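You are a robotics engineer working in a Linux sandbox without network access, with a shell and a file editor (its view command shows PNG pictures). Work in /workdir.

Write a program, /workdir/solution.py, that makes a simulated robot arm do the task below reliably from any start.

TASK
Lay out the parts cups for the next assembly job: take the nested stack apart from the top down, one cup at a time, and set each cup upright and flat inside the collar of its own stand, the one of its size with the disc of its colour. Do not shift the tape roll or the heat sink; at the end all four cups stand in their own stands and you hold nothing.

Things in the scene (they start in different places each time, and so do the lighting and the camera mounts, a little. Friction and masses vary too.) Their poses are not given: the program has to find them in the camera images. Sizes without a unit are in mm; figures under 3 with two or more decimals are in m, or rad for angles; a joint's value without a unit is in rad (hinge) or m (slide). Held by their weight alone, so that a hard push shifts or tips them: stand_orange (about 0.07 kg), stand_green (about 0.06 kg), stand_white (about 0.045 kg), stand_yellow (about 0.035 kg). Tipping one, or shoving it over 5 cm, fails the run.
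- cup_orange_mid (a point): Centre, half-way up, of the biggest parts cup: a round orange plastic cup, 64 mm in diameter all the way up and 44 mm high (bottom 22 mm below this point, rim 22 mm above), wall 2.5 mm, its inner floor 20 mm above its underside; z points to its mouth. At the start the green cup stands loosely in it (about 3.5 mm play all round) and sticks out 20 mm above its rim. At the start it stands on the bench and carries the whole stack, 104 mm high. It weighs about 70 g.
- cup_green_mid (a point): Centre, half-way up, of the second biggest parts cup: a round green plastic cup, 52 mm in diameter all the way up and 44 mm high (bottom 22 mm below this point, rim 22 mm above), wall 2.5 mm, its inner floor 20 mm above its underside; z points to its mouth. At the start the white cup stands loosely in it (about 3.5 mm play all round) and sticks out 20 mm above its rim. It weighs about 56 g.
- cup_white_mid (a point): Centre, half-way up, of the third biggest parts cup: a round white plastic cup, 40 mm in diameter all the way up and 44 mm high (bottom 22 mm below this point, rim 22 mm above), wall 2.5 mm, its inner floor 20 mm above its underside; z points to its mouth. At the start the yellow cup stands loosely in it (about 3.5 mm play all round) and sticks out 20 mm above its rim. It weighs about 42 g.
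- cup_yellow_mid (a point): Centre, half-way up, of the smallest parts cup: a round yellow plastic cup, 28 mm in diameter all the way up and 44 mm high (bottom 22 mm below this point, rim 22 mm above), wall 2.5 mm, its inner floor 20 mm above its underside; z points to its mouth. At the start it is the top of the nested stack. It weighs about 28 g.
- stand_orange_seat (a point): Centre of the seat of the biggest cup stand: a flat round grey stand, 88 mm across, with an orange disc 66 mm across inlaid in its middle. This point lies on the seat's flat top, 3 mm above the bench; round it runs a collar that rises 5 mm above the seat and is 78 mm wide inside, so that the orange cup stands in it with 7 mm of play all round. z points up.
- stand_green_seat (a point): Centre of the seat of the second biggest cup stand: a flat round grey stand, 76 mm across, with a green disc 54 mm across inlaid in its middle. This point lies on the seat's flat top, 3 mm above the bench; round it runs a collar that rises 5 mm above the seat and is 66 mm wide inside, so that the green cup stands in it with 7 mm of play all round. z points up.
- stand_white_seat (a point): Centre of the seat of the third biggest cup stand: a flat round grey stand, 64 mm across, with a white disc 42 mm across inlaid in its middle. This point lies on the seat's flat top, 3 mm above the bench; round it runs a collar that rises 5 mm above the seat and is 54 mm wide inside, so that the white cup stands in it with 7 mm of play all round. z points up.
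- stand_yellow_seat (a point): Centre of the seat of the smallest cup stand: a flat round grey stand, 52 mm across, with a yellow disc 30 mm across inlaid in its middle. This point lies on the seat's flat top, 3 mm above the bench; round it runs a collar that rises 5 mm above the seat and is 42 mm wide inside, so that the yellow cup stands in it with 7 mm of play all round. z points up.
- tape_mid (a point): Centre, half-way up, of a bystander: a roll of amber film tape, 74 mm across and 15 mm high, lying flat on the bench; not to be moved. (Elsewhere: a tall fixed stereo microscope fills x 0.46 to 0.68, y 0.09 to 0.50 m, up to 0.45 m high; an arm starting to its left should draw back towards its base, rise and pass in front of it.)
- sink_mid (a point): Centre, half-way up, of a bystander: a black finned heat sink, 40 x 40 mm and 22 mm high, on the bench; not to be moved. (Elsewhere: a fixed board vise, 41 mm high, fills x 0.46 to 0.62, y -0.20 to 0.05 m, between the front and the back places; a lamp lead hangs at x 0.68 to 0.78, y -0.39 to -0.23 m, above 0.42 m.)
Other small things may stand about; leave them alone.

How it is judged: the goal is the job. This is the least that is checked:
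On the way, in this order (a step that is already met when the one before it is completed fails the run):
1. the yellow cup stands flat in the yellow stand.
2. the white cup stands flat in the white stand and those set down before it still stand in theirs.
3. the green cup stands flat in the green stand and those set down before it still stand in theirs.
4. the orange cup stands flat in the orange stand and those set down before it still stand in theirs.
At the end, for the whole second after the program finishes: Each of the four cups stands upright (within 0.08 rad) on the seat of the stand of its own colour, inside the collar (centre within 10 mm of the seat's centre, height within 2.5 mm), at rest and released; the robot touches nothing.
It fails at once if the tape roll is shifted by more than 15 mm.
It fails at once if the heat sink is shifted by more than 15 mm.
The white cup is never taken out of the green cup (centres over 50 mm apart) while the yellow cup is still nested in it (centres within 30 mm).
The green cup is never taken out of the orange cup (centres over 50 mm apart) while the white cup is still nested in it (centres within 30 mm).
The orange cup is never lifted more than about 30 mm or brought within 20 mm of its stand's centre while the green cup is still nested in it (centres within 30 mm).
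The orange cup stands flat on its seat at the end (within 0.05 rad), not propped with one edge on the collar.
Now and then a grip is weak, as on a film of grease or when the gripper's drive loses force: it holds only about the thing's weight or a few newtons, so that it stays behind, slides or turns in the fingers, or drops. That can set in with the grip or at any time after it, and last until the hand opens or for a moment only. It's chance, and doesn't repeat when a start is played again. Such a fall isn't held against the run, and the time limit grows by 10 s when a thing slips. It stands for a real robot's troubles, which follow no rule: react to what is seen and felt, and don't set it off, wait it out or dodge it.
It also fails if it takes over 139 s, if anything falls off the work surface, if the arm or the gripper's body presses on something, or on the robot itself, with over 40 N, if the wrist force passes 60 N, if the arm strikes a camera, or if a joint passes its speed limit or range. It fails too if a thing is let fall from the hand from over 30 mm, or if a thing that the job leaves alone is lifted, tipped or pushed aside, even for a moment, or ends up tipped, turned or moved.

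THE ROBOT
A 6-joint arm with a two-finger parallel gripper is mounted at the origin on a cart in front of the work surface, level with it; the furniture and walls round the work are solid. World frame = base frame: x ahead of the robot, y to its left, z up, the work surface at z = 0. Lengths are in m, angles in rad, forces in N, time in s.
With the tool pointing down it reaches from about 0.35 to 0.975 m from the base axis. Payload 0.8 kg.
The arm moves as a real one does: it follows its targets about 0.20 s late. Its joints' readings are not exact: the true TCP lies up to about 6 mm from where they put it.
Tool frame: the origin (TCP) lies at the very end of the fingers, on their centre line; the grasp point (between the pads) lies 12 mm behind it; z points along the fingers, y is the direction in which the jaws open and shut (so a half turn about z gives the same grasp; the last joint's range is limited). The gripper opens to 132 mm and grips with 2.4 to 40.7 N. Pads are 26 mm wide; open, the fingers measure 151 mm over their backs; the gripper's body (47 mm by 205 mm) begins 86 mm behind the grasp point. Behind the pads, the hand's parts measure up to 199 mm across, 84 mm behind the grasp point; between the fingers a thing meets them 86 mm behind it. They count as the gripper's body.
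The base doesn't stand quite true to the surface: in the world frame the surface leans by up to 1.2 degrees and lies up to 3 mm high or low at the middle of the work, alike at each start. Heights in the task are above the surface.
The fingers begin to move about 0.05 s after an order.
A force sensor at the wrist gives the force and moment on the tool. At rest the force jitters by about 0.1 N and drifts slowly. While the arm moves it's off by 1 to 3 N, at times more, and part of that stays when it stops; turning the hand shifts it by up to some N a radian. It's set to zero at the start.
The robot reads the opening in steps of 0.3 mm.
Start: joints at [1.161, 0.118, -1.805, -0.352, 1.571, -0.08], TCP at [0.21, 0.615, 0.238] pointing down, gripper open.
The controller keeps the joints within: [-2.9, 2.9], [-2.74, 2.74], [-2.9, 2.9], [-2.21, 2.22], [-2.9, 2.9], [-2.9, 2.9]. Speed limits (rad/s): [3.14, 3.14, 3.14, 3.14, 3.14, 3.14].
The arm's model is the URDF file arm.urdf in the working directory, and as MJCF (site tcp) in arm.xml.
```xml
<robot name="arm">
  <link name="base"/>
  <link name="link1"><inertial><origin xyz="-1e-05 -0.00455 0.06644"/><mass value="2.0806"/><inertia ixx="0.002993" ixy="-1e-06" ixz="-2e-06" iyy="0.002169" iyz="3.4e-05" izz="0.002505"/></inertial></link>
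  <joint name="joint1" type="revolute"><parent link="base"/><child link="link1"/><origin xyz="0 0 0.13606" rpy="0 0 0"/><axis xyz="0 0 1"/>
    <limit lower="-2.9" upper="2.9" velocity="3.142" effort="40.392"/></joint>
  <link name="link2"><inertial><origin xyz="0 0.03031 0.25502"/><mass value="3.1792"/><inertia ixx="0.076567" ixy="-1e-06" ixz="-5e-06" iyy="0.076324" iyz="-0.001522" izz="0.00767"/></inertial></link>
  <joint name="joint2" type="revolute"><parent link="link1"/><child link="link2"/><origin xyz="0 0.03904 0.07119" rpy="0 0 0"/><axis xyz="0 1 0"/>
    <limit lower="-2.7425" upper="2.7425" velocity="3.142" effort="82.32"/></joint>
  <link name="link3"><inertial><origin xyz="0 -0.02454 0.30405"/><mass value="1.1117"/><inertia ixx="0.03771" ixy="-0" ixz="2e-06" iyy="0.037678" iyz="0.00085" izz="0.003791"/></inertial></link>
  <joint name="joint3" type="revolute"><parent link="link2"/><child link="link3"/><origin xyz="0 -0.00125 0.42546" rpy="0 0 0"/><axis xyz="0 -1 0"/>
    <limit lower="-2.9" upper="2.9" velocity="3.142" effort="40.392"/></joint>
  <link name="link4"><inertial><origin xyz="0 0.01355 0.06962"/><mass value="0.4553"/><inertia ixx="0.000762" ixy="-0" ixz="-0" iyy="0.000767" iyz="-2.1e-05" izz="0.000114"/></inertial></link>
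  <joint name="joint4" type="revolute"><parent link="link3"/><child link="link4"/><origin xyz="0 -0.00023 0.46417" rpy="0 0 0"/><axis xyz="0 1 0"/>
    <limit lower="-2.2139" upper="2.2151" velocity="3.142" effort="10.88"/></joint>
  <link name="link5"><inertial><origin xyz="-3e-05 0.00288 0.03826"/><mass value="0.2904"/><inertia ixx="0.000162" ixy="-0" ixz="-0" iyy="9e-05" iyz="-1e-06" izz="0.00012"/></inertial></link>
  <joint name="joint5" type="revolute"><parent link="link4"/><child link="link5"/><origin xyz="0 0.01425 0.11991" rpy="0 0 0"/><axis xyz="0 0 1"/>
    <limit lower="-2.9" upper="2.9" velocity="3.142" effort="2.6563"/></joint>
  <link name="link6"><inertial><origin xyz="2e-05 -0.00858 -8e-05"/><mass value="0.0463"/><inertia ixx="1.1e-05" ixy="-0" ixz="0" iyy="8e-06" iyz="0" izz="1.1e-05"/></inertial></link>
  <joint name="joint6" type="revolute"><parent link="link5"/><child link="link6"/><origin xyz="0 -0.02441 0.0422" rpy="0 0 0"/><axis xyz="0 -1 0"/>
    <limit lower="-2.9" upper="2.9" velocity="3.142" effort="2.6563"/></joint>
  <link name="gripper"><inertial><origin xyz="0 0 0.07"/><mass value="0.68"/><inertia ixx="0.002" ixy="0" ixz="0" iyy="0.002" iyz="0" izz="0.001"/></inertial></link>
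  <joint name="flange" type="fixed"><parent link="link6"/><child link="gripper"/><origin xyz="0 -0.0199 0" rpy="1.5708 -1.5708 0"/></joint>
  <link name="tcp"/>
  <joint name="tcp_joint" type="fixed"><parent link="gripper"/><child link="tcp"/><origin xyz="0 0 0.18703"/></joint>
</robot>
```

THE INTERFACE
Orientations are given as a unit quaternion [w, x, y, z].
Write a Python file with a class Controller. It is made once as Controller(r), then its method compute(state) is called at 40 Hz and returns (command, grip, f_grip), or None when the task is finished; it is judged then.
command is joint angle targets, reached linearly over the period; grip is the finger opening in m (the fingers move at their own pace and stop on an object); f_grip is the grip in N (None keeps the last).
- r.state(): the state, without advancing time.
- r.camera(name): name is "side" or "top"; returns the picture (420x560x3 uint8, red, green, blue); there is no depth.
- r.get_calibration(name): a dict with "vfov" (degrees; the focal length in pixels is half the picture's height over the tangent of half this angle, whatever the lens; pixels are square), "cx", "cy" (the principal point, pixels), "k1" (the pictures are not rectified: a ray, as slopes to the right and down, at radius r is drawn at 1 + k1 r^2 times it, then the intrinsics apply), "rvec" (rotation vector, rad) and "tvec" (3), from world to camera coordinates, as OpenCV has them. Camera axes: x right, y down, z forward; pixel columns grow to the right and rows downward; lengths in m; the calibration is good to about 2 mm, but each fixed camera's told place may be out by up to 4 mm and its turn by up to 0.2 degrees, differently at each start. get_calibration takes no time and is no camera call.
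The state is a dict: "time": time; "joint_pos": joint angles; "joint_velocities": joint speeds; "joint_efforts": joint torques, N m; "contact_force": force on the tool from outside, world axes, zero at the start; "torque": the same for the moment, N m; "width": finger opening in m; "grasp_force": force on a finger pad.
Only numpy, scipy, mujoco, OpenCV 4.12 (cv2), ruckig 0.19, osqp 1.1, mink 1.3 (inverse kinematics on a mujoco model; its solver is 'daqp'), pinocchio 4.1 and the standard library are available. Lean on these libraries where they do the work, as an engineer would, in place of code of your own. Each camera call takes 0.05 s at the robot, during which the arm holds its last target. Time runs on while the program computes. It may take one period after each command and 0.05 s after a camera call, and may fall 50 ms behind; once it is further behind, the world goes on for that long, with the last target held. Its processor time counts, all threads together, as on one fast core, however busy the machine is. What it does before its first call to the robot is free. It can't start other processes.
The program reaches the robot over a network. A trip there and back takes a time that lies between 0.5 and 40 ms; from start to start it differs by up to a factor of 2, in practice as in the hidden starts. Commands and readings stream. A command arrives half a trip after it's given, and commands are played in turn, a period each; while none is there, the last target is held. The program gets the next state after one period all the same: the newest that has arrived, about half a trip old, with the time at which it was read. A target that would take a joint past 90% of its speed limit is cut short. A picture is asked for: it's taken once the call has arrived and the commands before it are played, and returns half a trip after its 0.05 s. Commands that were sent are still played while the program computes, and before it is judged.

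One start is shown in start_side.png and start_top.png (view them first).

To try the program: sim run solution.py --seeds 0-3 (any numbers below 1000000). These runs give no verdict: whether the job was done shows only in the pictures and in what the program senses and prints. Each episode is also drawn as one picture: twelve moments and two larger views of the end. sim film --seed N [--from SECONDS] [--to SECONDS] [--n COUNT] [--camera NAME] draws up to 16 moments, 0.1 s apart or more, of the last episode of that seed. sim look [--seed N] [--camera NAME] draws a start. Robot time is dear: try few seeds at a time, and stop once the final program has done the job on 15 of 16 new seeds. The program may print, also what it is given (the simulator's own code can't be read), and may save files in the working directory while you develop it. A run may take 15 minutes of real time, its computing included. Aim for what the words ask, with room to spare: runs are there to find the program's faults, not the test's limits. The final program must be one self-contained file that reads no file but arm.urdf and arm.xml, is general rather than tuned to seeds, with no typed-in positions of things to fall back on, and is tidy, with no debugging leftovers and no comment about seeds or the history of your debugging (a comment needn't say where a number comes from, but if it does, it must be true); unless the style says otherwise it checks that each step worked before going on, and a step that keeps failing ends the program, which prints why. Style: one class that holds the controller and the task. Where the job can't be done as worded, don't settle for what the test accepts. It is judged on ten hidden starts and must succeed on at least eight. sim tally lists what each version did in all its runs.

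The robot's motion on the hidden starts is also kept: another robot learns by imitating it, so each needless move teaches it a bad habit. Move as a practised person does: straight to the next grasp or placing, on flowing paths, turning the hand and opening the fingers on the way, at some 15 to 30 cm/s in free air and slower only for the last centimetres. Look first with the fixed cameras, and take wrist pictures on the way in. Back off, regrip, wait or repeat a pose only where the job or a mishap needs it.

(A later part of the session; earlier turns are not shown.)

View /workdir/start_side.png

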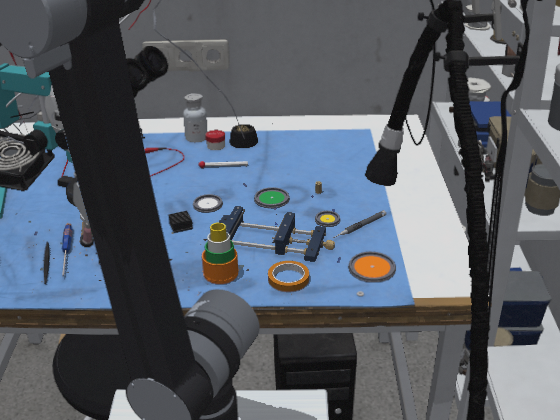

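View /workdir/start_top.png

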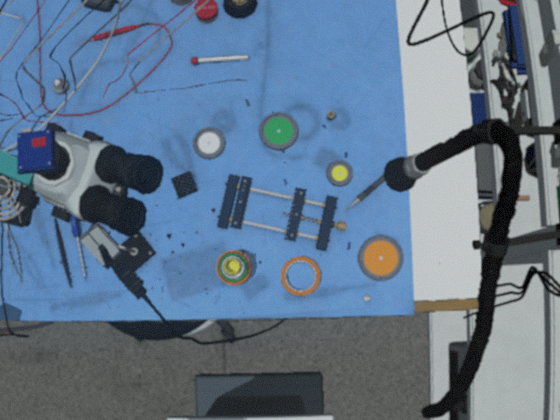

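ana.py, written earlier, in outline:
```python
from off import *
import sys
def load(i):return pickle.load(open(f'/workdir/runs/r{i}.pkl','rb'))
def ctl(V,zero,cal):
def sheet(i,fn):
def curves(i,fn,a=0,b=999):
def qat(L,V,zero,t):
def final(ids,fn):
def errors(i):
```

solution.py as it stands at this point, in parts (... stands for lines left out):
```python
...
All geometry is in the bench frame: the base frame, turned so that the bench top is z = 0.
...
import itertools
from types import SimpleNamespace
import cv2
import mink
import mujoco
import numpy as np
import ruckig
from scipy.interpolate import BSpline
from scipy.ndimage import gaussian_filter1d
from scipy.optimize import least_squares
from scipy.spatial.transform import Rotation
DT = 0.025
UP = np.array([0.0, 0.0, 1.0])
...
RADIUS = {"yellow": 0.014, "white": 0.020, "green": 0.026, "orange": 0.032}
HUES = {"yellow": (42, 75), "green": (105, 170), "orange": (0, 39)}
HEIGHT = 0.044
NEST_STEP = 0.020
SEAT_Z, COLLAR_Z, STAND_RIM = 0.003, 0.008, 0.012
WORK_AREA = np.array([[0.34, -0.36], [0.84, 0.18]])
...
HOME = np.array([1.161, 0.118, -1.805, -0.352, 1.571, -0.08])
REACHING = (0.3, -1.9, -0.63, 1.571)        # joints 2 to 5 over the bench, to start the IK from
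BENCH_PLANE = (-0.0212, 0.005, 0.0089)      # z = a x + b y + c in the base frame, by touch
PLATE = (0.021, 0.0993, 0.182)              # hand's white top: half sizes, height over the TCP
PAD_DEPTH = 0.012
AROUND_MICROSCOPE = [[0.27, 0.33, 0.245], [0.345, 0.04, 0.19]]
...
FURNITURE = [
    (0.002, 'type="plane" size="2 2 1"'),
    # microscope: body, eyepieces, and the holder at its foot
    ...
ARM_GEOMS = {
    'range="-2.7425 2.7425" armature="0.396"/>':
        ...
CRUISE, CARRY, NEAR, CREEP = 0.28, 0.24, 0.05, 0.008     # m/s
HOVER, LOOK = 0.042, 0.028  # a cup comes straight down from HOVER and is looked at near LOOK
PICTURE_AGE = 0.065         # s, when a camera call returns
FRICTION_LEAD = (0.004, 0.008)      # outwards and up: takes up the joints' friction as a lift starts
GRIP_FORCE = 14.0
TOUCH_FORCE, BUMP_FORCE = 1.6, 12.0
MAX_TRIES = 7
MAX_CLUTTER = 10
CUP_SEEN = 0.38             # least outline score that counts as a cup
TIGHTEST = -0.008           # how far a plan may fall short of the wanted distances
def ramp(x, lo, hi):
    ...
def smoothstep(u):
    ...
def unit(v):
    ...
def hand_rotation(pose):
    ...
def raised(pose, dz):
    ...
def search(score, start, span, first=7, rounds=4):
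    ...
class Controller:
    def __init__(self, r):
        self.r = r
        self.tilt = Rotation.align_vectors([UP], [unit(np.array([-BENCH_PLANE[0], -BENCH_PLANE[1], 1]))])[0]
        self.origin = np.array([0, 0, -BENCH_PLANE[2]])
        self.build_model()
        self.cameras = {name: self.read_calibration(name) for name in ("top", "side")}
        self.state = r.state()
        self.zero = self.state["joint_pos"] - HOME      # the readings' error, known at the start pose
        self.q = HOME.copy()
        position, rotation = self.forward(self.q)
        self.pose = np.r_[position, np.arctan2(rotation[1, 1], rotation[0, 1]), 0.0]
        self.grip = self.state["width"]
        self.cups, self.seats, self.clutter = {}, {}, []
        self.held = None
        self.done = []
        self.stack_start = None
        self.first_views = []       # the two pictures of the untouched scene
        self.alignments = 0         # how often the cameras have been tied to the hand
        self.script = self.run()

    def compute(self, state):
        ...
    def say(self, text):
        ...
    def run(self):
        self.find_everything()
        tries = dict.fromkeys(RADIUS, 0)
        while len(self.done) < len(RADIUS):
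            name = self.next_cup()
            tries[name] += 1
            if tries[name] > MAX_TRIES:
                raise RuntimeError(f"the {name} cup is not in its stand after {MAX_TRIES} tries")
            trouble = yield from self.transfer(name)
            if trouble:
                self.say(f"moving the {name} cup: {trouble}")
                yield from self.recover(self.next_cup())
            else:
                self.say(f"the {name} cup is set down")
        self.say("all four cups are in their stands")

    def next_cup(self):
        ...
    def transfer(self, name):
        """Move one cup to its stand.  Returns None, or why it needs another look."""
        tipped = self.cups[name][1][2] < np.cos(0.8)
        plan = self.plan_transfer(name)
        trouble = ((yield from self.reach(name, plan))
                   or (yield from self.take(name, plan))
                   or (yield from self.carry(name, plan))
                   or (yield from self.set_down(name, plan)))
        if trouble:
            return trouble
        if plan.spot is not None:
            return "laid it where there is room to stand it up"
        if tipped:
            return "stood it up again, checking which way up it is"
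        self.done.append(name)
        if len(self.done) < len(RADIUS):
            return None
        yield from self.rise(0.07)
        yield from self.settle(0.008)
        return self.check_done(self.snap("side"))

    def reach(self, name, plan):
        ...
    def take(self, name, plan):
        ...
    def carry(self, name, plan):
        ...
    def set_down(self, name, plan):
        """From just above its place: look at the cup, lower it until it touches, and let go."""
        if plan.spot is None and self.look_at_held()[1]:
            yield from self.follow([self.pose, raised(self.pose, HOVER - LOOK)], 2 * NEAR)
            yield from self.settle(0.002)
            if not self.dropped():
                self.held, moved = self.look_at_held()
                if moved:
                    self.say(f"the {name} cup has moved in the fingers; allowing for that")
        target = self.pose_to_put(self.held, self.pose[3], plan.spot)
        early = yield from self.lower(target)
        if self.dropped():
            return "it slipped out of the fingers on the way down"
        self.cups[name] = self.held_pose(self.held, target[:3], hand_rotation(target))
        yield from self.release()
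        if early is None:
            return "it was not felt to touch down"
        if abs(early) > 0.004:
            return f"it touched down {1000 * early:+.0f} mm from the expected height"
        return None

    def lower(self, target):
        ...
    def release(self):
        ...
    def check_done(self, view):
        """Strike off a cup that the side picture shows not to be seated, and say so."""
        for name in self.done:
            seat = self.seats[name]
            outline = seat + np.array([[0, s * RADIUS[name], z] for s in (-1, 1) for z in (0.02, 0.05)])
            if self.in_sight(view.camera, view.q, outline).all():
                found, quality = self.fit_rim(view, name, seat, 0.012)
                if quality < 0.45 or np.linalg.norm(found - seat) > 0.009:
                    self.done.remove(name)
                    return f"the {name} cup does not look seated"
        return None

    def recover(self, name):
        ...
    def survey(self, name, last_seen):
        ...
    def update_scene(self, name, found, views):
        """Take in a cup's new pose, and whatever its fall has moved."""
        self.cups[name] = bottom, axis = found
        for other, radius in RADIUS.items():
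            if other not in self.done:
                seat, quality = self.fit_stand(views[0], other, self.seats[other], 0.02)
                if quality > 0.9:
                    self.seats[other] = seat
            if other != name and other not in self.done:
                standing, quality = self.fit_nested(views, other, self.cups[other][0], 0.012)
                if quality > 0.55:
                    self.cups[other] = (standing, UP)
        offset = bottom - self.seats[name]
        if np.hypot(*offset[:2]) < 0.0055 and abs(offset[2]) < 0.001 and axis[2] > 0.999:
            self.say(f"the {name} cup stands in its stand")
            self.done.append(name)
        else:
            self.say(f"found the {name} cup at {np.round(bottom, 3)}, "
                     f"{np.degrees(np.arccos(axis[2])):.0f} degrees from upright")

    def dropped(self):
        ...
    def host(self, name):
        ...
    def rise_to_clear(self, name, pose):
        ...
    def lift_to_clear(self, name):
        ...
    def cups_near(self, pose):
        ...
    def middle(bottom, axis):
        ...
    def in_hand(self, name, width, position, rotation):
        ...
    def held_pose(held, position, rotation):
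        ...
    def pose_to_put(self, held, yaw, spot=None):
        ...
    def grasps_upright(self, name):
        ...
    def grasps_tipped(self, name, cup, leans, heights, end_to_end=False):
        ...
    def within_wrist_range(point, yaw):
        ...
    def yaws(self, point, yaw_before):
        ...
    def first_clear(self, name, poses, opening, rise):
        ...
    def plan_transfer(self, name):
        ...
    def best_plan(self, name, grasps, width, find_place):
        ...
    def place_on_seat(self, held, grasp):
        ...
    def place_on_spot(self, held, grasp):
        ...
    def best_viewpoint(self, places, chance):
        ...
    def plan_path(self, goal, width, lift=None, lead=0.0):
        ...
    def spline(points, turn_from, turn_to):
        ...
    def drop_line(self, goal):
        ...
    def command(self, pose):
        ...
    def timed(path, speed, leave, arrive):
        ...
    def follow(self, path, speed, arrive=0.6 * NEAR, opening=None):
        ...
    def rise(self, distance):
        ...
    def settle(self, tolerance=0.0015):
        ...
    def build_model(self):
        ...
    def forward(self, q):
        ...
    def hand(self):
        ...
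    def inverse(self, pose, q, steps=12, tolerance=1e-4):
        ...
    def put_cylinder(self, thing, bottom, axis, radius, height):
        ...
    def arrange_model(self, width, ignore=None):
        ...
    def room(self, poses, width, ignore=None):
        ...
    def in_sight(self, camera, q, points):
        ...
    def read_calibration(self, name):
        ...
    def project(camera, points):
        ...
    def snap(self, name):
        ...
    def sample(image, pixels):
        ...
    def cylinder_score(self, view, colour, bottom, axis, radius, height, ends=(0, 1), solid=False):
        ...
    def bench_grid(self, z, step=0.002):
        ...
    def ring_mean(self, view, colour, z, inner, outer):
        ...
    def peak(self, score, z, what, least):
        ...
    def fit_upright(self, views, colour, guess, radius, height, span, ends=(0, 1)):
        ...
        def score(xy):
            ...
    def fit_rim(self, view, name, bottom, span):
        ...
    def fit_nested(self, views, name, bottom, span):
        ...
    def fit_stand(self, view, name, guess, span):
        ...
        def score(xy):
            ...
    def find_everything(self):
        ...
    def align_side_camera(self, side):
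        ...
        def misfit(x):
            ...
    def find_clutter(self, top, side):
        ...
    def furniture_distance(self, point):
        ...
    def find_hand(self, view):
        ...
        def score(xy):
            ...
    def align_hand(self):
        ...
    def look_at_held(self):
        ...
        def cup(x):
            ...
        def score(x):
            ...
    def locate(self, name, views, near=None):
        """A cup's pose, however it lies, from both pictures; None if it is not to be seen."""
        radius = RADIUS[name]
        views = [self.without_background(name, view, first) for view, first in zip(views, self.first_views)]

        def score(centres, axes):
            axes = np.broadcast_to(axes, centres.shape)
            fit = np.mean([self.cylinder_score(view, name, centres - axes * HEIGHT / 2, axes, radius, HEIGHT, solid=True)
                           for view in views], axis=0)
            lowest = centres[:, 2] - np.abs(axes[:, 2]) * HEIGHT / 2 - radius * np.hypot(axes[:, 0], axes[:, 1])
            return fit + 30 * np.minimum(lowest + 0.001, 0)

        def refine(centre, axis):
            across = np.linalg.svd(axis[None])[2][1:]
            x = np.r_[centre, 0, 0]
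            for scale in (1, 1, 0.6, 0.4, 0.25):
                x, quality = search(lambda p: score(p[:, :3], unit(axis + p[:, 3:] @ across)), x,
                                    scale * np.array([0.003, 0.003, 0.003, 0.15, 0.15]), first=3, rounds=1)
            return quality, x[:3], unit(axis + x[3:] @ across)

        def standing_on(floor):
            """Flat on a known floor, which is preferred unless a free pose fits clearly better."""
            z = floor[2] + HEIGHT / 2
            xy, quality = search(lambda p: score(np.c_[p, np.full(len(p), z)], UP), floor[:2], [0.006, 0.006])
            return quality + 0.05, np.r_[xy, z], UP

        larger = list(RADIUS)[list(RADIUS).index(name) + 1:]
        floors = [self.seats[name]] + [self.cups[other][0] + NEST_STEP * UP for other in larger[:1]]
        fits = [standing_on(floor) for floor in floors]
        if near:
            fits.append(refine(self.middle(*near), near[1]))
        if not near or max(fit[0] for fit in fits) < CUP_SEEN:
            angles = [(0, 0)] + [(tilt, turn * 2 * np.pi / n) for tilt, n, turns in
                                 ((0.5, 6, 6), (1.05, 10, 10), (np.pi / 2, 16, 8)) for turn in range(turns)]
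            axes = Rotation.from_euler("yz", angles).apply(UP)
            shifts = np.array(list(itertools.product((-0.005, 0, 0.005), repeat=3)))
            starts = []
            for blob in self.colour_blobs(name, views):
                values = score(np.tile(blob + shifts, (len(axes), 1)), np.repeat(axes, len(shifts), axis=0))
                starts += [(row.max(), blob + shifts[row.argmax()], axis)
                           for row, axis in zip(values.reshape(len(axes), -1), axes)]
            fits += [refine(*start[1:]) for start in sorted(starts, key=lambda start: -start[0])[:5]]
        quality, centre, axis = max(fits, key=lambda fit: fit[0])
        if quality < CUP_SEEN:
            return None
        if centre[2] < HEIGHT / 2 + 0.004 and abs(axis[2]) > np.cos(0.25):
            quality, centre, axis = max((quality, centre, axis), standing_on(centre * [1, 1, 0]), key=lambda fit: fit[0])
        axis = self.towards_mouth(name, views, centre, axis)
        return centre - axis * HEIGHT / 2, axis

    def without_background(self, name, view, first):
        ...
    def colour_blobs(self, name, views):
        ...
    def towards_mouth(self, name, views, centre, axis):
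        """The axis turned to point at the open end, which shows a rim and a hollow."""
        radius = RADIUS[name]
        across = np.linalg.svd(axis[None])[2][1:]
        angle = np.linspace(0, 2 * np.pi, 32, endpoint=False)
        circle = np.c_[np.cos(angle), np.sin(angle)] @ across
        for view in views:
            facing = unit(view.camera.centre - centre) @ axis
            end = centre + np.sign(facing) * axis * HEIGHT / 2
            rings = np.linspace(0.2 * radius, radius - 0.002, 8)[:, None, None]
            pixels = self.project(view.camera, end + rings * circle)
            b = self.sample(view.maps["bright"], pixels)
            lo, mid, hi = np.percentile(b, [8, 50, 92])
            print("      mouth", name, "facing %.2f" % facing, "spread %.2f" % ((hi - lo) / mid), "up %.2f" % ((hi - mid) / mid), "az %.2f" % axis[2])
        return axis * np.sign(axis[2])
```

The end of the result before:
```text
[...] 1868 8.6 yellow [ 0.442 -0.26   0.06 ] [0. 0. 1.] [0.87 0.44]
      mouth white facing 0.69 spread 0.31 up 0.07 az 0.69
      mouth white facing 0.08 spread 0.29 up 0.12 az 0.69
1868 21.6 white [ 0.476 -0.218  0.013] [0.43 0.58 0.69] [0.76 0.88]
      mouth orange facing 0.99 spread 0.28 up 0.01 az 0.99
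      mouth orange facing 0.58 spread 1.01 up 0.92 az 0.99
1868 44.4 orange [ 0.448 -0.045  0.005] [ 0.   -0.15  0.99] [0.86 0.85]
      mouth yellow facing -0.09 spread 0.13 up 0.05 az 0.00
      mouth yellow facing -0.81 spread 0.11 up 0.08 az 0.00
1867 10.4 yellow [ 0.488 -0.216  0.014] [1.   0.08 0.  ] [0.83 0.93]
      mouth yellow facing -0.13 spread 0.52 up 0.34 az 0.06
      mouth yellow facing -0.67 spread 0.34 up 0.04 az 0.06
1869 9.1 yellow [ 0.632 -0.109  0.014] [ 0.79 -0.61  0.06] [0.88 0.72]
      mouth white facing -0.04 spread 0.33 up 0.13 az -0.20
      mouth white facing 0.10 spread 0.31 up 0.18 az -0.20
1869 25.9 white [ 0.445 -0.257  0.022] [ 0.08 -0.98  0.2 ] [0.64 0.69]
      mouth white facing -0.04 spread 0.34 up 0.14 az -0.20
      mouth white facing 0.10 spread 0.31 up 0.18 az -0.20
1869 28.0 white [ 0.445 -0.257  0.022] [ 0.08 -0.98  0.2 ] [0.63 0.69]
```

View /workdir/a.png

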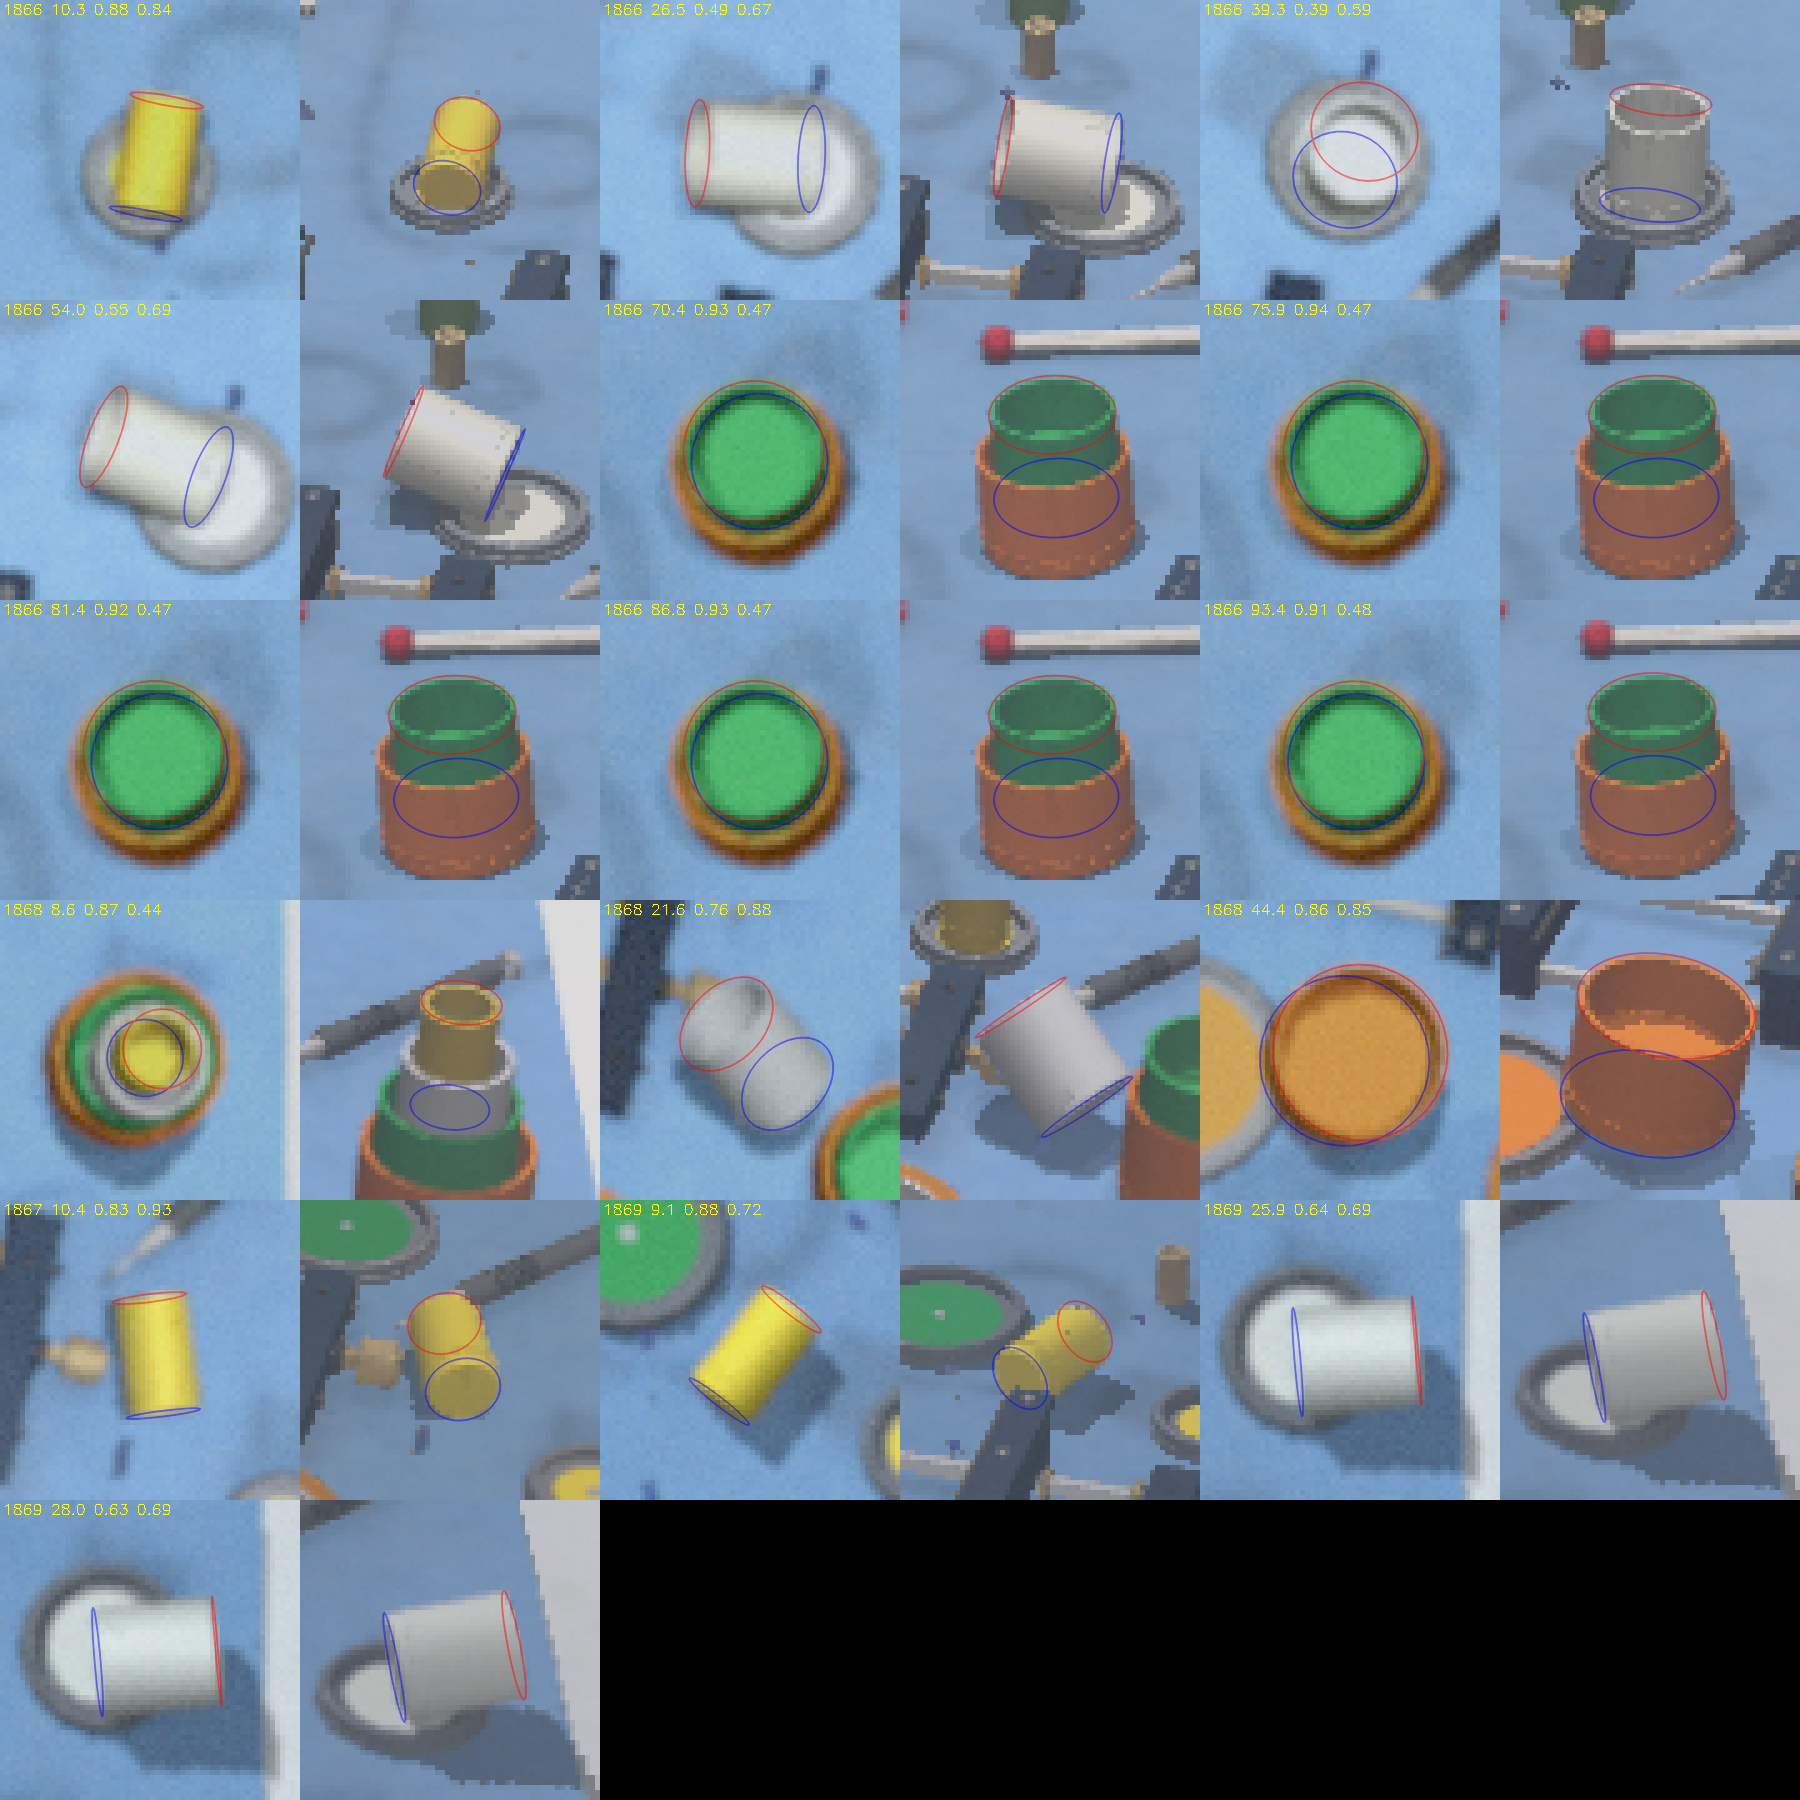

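```bash
cd /workdir; python - <<'E'
exec(open('patch.py').read())
between("        def standing_on(floor):","        if near:\n",'''        def standing_in(floor):
            """Flat on its seat or in the next cup, judged by its upper part, as the rest may be hidden."""
            def upper(xy):
                base = np.c_[xy, np.full(len(xy), floor[2] + HEIGHT - NEST_STEP)]
                return np.mean([self.cylinder_score(view, name, base, UP, radius, NEST_STEP, ends, solid=True)
                                for view, ends in zip(views, ((0, 1), (1,)))], axis=0)
            xy, quality = search(upper, floor[:2], [0.006, 0.006])
            return quality - 0.05, np.r_[xy, floor[2] + HEIGHT / 2], UP

        larger = list(RADIUS)[list(RADIUS).index(name) + 1:]
        floors = [self.seats[name]] + [self.cups[other][0] + NEST_STEP * UP for other in larger[:1]]
        fits = [standing_in(floor) for floor in floors]
''')
between("        if centre[2] < HEIGHT / 2 + 0.004","        axis = self.towards_mouth","")
i=s.index("        radius = RADIUS[name]\n        across = np.linalg.svd(axis[None])[2][1:]\n        angle")
s=s[:i]+'''        across = np.linalg.svd(axis[None])[2][1:]
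        angle = np.linspace(0, 2 * np.pi, 24, endpoint=False)
        circle = np.c_[np.cos(angle), np.sin(angle)] @ across
        disc = np.concatenate([radius * circle for radius in np.linspace(0.003, RADIUS[name] - 0.002, 8)])
        shifts = np.array(list(itertools.product((-0.7, 0, 0.7), repeat=2)))[:, None]
        # The heavy bottom tends to lie lower, and a cup that was laid down points as it was laid.
        bottom, expected = self.cups[name]
        laid_here = np.linalg.norm(self.middle(bottom, expected) - centre) < 0.03 and expected[2] < 0.5
        evidence = 0.5 * axis[2] + 0.6 * (axis @ expected) * laid_here
        for view in views:
            facing = unit(view.camera.centre - centre) @ axis
            if abs(facing) > 0.35:
                pixels = self.project(view.camera, centre + np.sign(facing) * axis * HEIGHT / 2 + disc) + shifts
                shade = np.where(self.sample(view.maps[name], pixels) > 0.5, self.sample(view.maps["bright"], pixels), np.nan)
                if np.isnan(shade).mean(axis=1).max() < 0.6:
                    low, mid, high = np.nanpercentile(shade, [7, 50, 93], axis=1)
                    unevenness = ((high - low) / mid).min()
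                    print("      mouth", name, "facing %.2f uneven %.2f az %.2f" % (facing, unevenness, axis[2]))
                    evidence += facing * np.clip(unevenness / 0.15 - 1, -1, 1)
        return axis if evidence >= 0 else -axis
'''
rep('''        offset = bottom - self.seats[name]
        if np.hypot(*offset[:2]) < 0.0055 and abs(offset[2]) < 0.001 and axis[2] > 0.999:''','''        # A cup propped on the collar looks much like a seated one, so only one felt to touch down counts.
        if self.touched_down and np.linalg.norm(bottom - self.seats[name]) < 0.006 and axis[2] > 0.99:''')
rep('''        if early is None:
            return "it was not''','''        self.touched_down = early is None or early < 0.004
        if early is None:
            return "it was not''')
rep('''        tipped = self.cups[name][1][2] < np.cos(0.8)
''','''        tipped = self.cups[name][1][2] < np.cos(0.8)
        self.touched_down = False
''')
rep("        self.done = []\n","        self.done = []\n        self.touched_down = False   # the last cup was let go no higher than its seat\n")
rep("so only one felt to touch down counts.","so it must also have got low enough.")
rep('''                    self.done.remove(name)
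''','''                    self.done.remove(name)
                    self.touched_down = False
''')
rep('''self.say(f"moving the {name} cup: {trouble}")''','''self.say(f"{name} cup: {trouble}")''')
open('solution.py','w').write(s)
E
python -c "
from ana import *
surveys([1866,1868,1867,1869],'a.png')
for i in(1867,1869):
    L,VV,zero,cal=load(i);c,v=ctl(VV[-2],zero,cal);c.pose=L[-1][1];t=time.process_time();p=c.plan_transfer(c.next_cup());print(p,time.process_time()-t)
"; python fake.py
```

```text
      mouth yellow facing -0.78 uneven 0.05 az 0.12
1866 10.3 yellow [ 0.665 -0.077  0.017] [ 0.97 -0.2   0.12] [0.88 0.84]
1866 26.5 white [ 0.611 -0.197  0.023] [0.04 0.99 0.17] [0.49 0.67]
      mouth white facing 0.90 uneven 0.42 az 0.97
1866 39.3 white [ 0.601 -0.192  0.005] [ 0.23 -0.09  0.97] [0.39 0.59]
1866 54.0 white [ 0.612 -0.191  0.022] [0.31 0.9  0.29] [0.55 0.69]
      mouth green facing 0.97 uneven 0.37 az 1.00
      mouth green facing 0.50 uneven 0.29 az 1.00
1866 70.4 green [0.682 0.049 0.02 ] [0. 0. 1.] [0.62 0.5 ]
      mouth green facing 0.97 uneven 0.38 az 1.00
      mouth green facing 0.50 uneven 0.34 az 1.00
1866 75.9 green [0.681 0.049 0.02 ] [0. 0. 1.] [0.59 0.5 ]
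      mouth green facing 0.97 uneven 0.39 az 1.00
      mouth green facing 0.50 uneven 0.34 az 1.00
1866 81.4 green [0.681 0.049 0.02 ] [0. 0. 1.] [0.59 0.5 ]
      mouth green facing 0.97 uneven 0.39 az 1.00
      mouth green facing 0.50 uneven 0.34 az 1.00
1866 86.8 green [0.681 0.049 0.02 ] [0. 0. 1.] [0.58 0.5 ]
      mouth green facing 0.97 uneven 0.39 az 1.00
      mouth green facing 0.50 uneven 0.35 az 1.00
1866 93.4 green [0.679 0.049 0.02 ] [0. 0. 1.] [0.57 0.52]
      mouth yellow facing 0.99 uneven 0.50 az 1.00
      mouth yellow facing 0.55 uneven 0.50 az 1.00
1868 8.6 yellow [ 0.442 -0.259  0.06 ] [0. 0. 1.] [0.8  0.43]
      mouth white facing 0.69 uneven 0.27 az 0.69
1868 21.6 white [ 0.476 -0.218  0.013] [0.43 0.58 0.69] [0.76 0.88]
      mouth orange facing 0.99 uneven 0.28 az 0.99
      mouth orange facing 0.58 uneven 0.99 az 0.99
1868 44.4 orange [ 0.448 -0.045  0.005] [ 0.   -0.15  0.99] [0.86 0.85]
      mouth yellow facing -0.81 uneven 0.06 az 0.00
1867 10.4 yellow [ 0.488 -0.216  0.014] [1.   0.08 0.  ] [0.83 0.93]
      mouth yellow facing -0.67 uneven 0.06 az 0.06
1869 9.1 yellow [ 0.632 -0.109  0.014] [ 0.79 -0.61  0.06] [0.88 0.72]
1869 25.9 white [ 0.445 -0.257  0.022] [ 0.08 -0.98  0.2 ] [0.64 0.69]
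1869 28.0 white [ 0.445 -0.257  0.022] [ 0.08 -0.98  0.2 ] [0.63 0.69]
0 [0.44 0.04] t=26.4 ['yellow', 'white', 'green', 'orange'] cpu [0.2] med 0.0002 qd [0.8 0.7 0.6 0.5 0.  1.3] [([-0.33, 0.0], -0.09, 0.004, 0.022), ([-0.09, 0.0], 0.42, 0.004, 0.022), ([0.12, 0.0], 0.12, 0.004, 0.022), ([0.52, 0.0], 0.31, -0.0, 0.022)]
1 [ 0.62 -0.19] t=29.9 ['yellow', 'white', 'green', 'orange'] cpu [0.21 0.15 0.14] med 0.0002 qd [0.8 0.6 0.6 0.5 0.  1. ] [([0.23, 0.0], 0.23, 0.004, 0.022), ([0.43, 0.0], 0.3, 0.004, 0.022), ([0.43, 0.0], 0.21, 0.004, 0.022), ([-0.97, 0.0], -0.29, 0.001, 0.022)]
2 [0.69 0.06] t=27.2 ['yellow', 'white', 'green', 'orange'] cpu [0.21 0.05] med 0.0002 qd [0.8 1.  0.7 0.6 0.  1. ] [([-0.09, 0.0], 0.44, 0.002, 0.022), ([0.31, 0.0], 0.31, 0.004, 0.022), ([0.31, 0.0], 0.12, 0.002, 0.022), ([-0.09, 0.0], -0.09, 0.001, 0.022)]
3 [ 0.7  -0.08] t=28.0 ['yellow', 'white', 'green', 'orange'] cpu [0.22 0.03] med 0.0002 qd [0.8 0.9 0.7 0.5 0.2 0.9] [([-0.09, 0.12], -0.09, 0.004, 0.022), ([-0.09, 0.0], 0.44, -0.001, 0.022), ([0.31, 0.0], 0.31, 0.003, 0.022), ([0.31, 0.0], 0.31, 0.013, 0.022)]
4 [ 0.45 -0.26] t=26.3 ['yellow', 'white', 'green', 'orange'] cpu [0.21 0.13] med 0.0002 qd [0.8 0.8 0.7 0.4 0.  0.8] [([-0.18, 0.0], -0.18, 0.004, 0.022), ([-0.18, 0.0], -0.18, 0.003, 0.022), ([-0.18, 0.0], -0.18, 0.003, 0.022), ([-0.18, 0.0], -0.77, 0.007, 0.022)]
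5 [0.68 0.06] t=27.9 ['yellow', 'white', 'green', 'orange'] cpu [0.2] med 0.0002 qd [0.8 0.6 0.5 0.5 0.  1. ] [([-0.33, 0.0], -0.1, 0.002, 0.022), ([0.23, 0.0], 0.23, 0.002, 0.022), ([0.43, 0.0], 0.11, 0.001, 0.022), ([0.43, 0.0], 0.3, 0.008, 0.022)]
6 [ 0.44 -0.27] t=27.1 ['yellow', 'white', 'green', 'orange'] cpu [0.21 0.03] med 0.0002 qd [0.8 1.  0.7 0.6 0.  0.9] [([-0.09, 0.0], -0.09, 0.004, 0.022), ([-0.09, 0.0], -0.09, 0.001, 0.022), ([-0.09, 0.0], -0.09, 0.003, 0.022), ([0.51, 0.0], 0.43, 0.003, 0.022)]
7 [0.44 0.03] t=28.3 ['yellow', 'white', 'green', 'orange'] cpu [0.26 0.13 0.13 0.04] med 0.0002 qd [0.8 0.9 0.6 0.5 0.3 0.9] [([-0.07, 0.12], -0.74, 0.0, 0.022), ([-0.07, 0.12], -0.07, 0.005, 0.022), ([-0.07, 0.12], -0.07, 0.004, 0.022), ([-0.07, 0.0], -0.07, 0.0, 0.022)]
8 [ 0.44 -0.26] t=27.7 ['yellow', 'white', 'green', 'orange'] cpu [0.19 0.12 0.03] med 0.0001 qd [0.8 0.9 0.7 0.5 0.  0.9] [([-0.1, 0.0], -0.1, -0.0, 0.022), ([-0.1, 0.0], -0.1, -0.0, 0.022), ([-0.1, 0.0], -0.1, 0.004, 0.022), ([-0.1, 0.0], 0.41, 0.007, 0.022)]
9 [0.45 0.02] t=28.8 ['yellow', 'white', 'green', 'orange'] cpu [0.17 0.05] med 0.0001 qd [0.8 0.6 0.5 0.5 0.  1.3] [([-0.33, 0.0], -0.33, 0.003, 0.022), ([0.25, 0.0], 0.25, 0.003, 0.022), ([0.45, 0.0], 0.33, 0.003, 0.022), ([0.45, 0.0], 0.32, 0.0, 0.022)]
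10 [ 0.69 -0.07] t=27.8 ['yellow', 'white', 'green', 'orange'] cpu [0.18] med 0.0002 qd [0.8 0.9 0.7 0.5 0.  0.9] [([-0.11, 0.0], 0.42, 0.0, 0.022), ([0.29, 0.0], 0.29, 0.001, 0.022), ([0.29, 0.0], 0.11, 0.001, 0.022), ([0.11, 0.0], 0.11, 0.015, 0.022)]
11 [0.67 0.06] t=27.4 ['yellow', 'white', 'green', 'orange'] cpu [0.19 0.07] med 0.0002 qd [0.8 1.  0.7 0.7 0.  1. ] [([-0.09, 0.0], -0.09, 0.003, 0.022), ([-0.09, 0.0], 0.43, 0.003, 0.022), ([0.31, 0.0], 0.31, 0.003, 0.022), ([0.31, 0.0], 0.31, 0.006, 0.022)]
Traceback (most recent call last):
  File "<string>", line 5, in <module>
    L,VV,zero,cal=load(i);c,v=ctl(VV[-2],zero,cal);c.pose=L[-1][1];t=time.process_time();p=c.plan_transfer(c.next_cup());print(p,time.process_time()-t)
                                                                                           ~~~~~~~~~~~~~~~^^^^^^^^^^^^^^
  File "/workdir/solution.py", line 507, in plan_transfer
    raise RuntimeError(f"there is no room for the hand round the {name} cup")
RuntimeError: there is no room for the hand round the yellow cup
```

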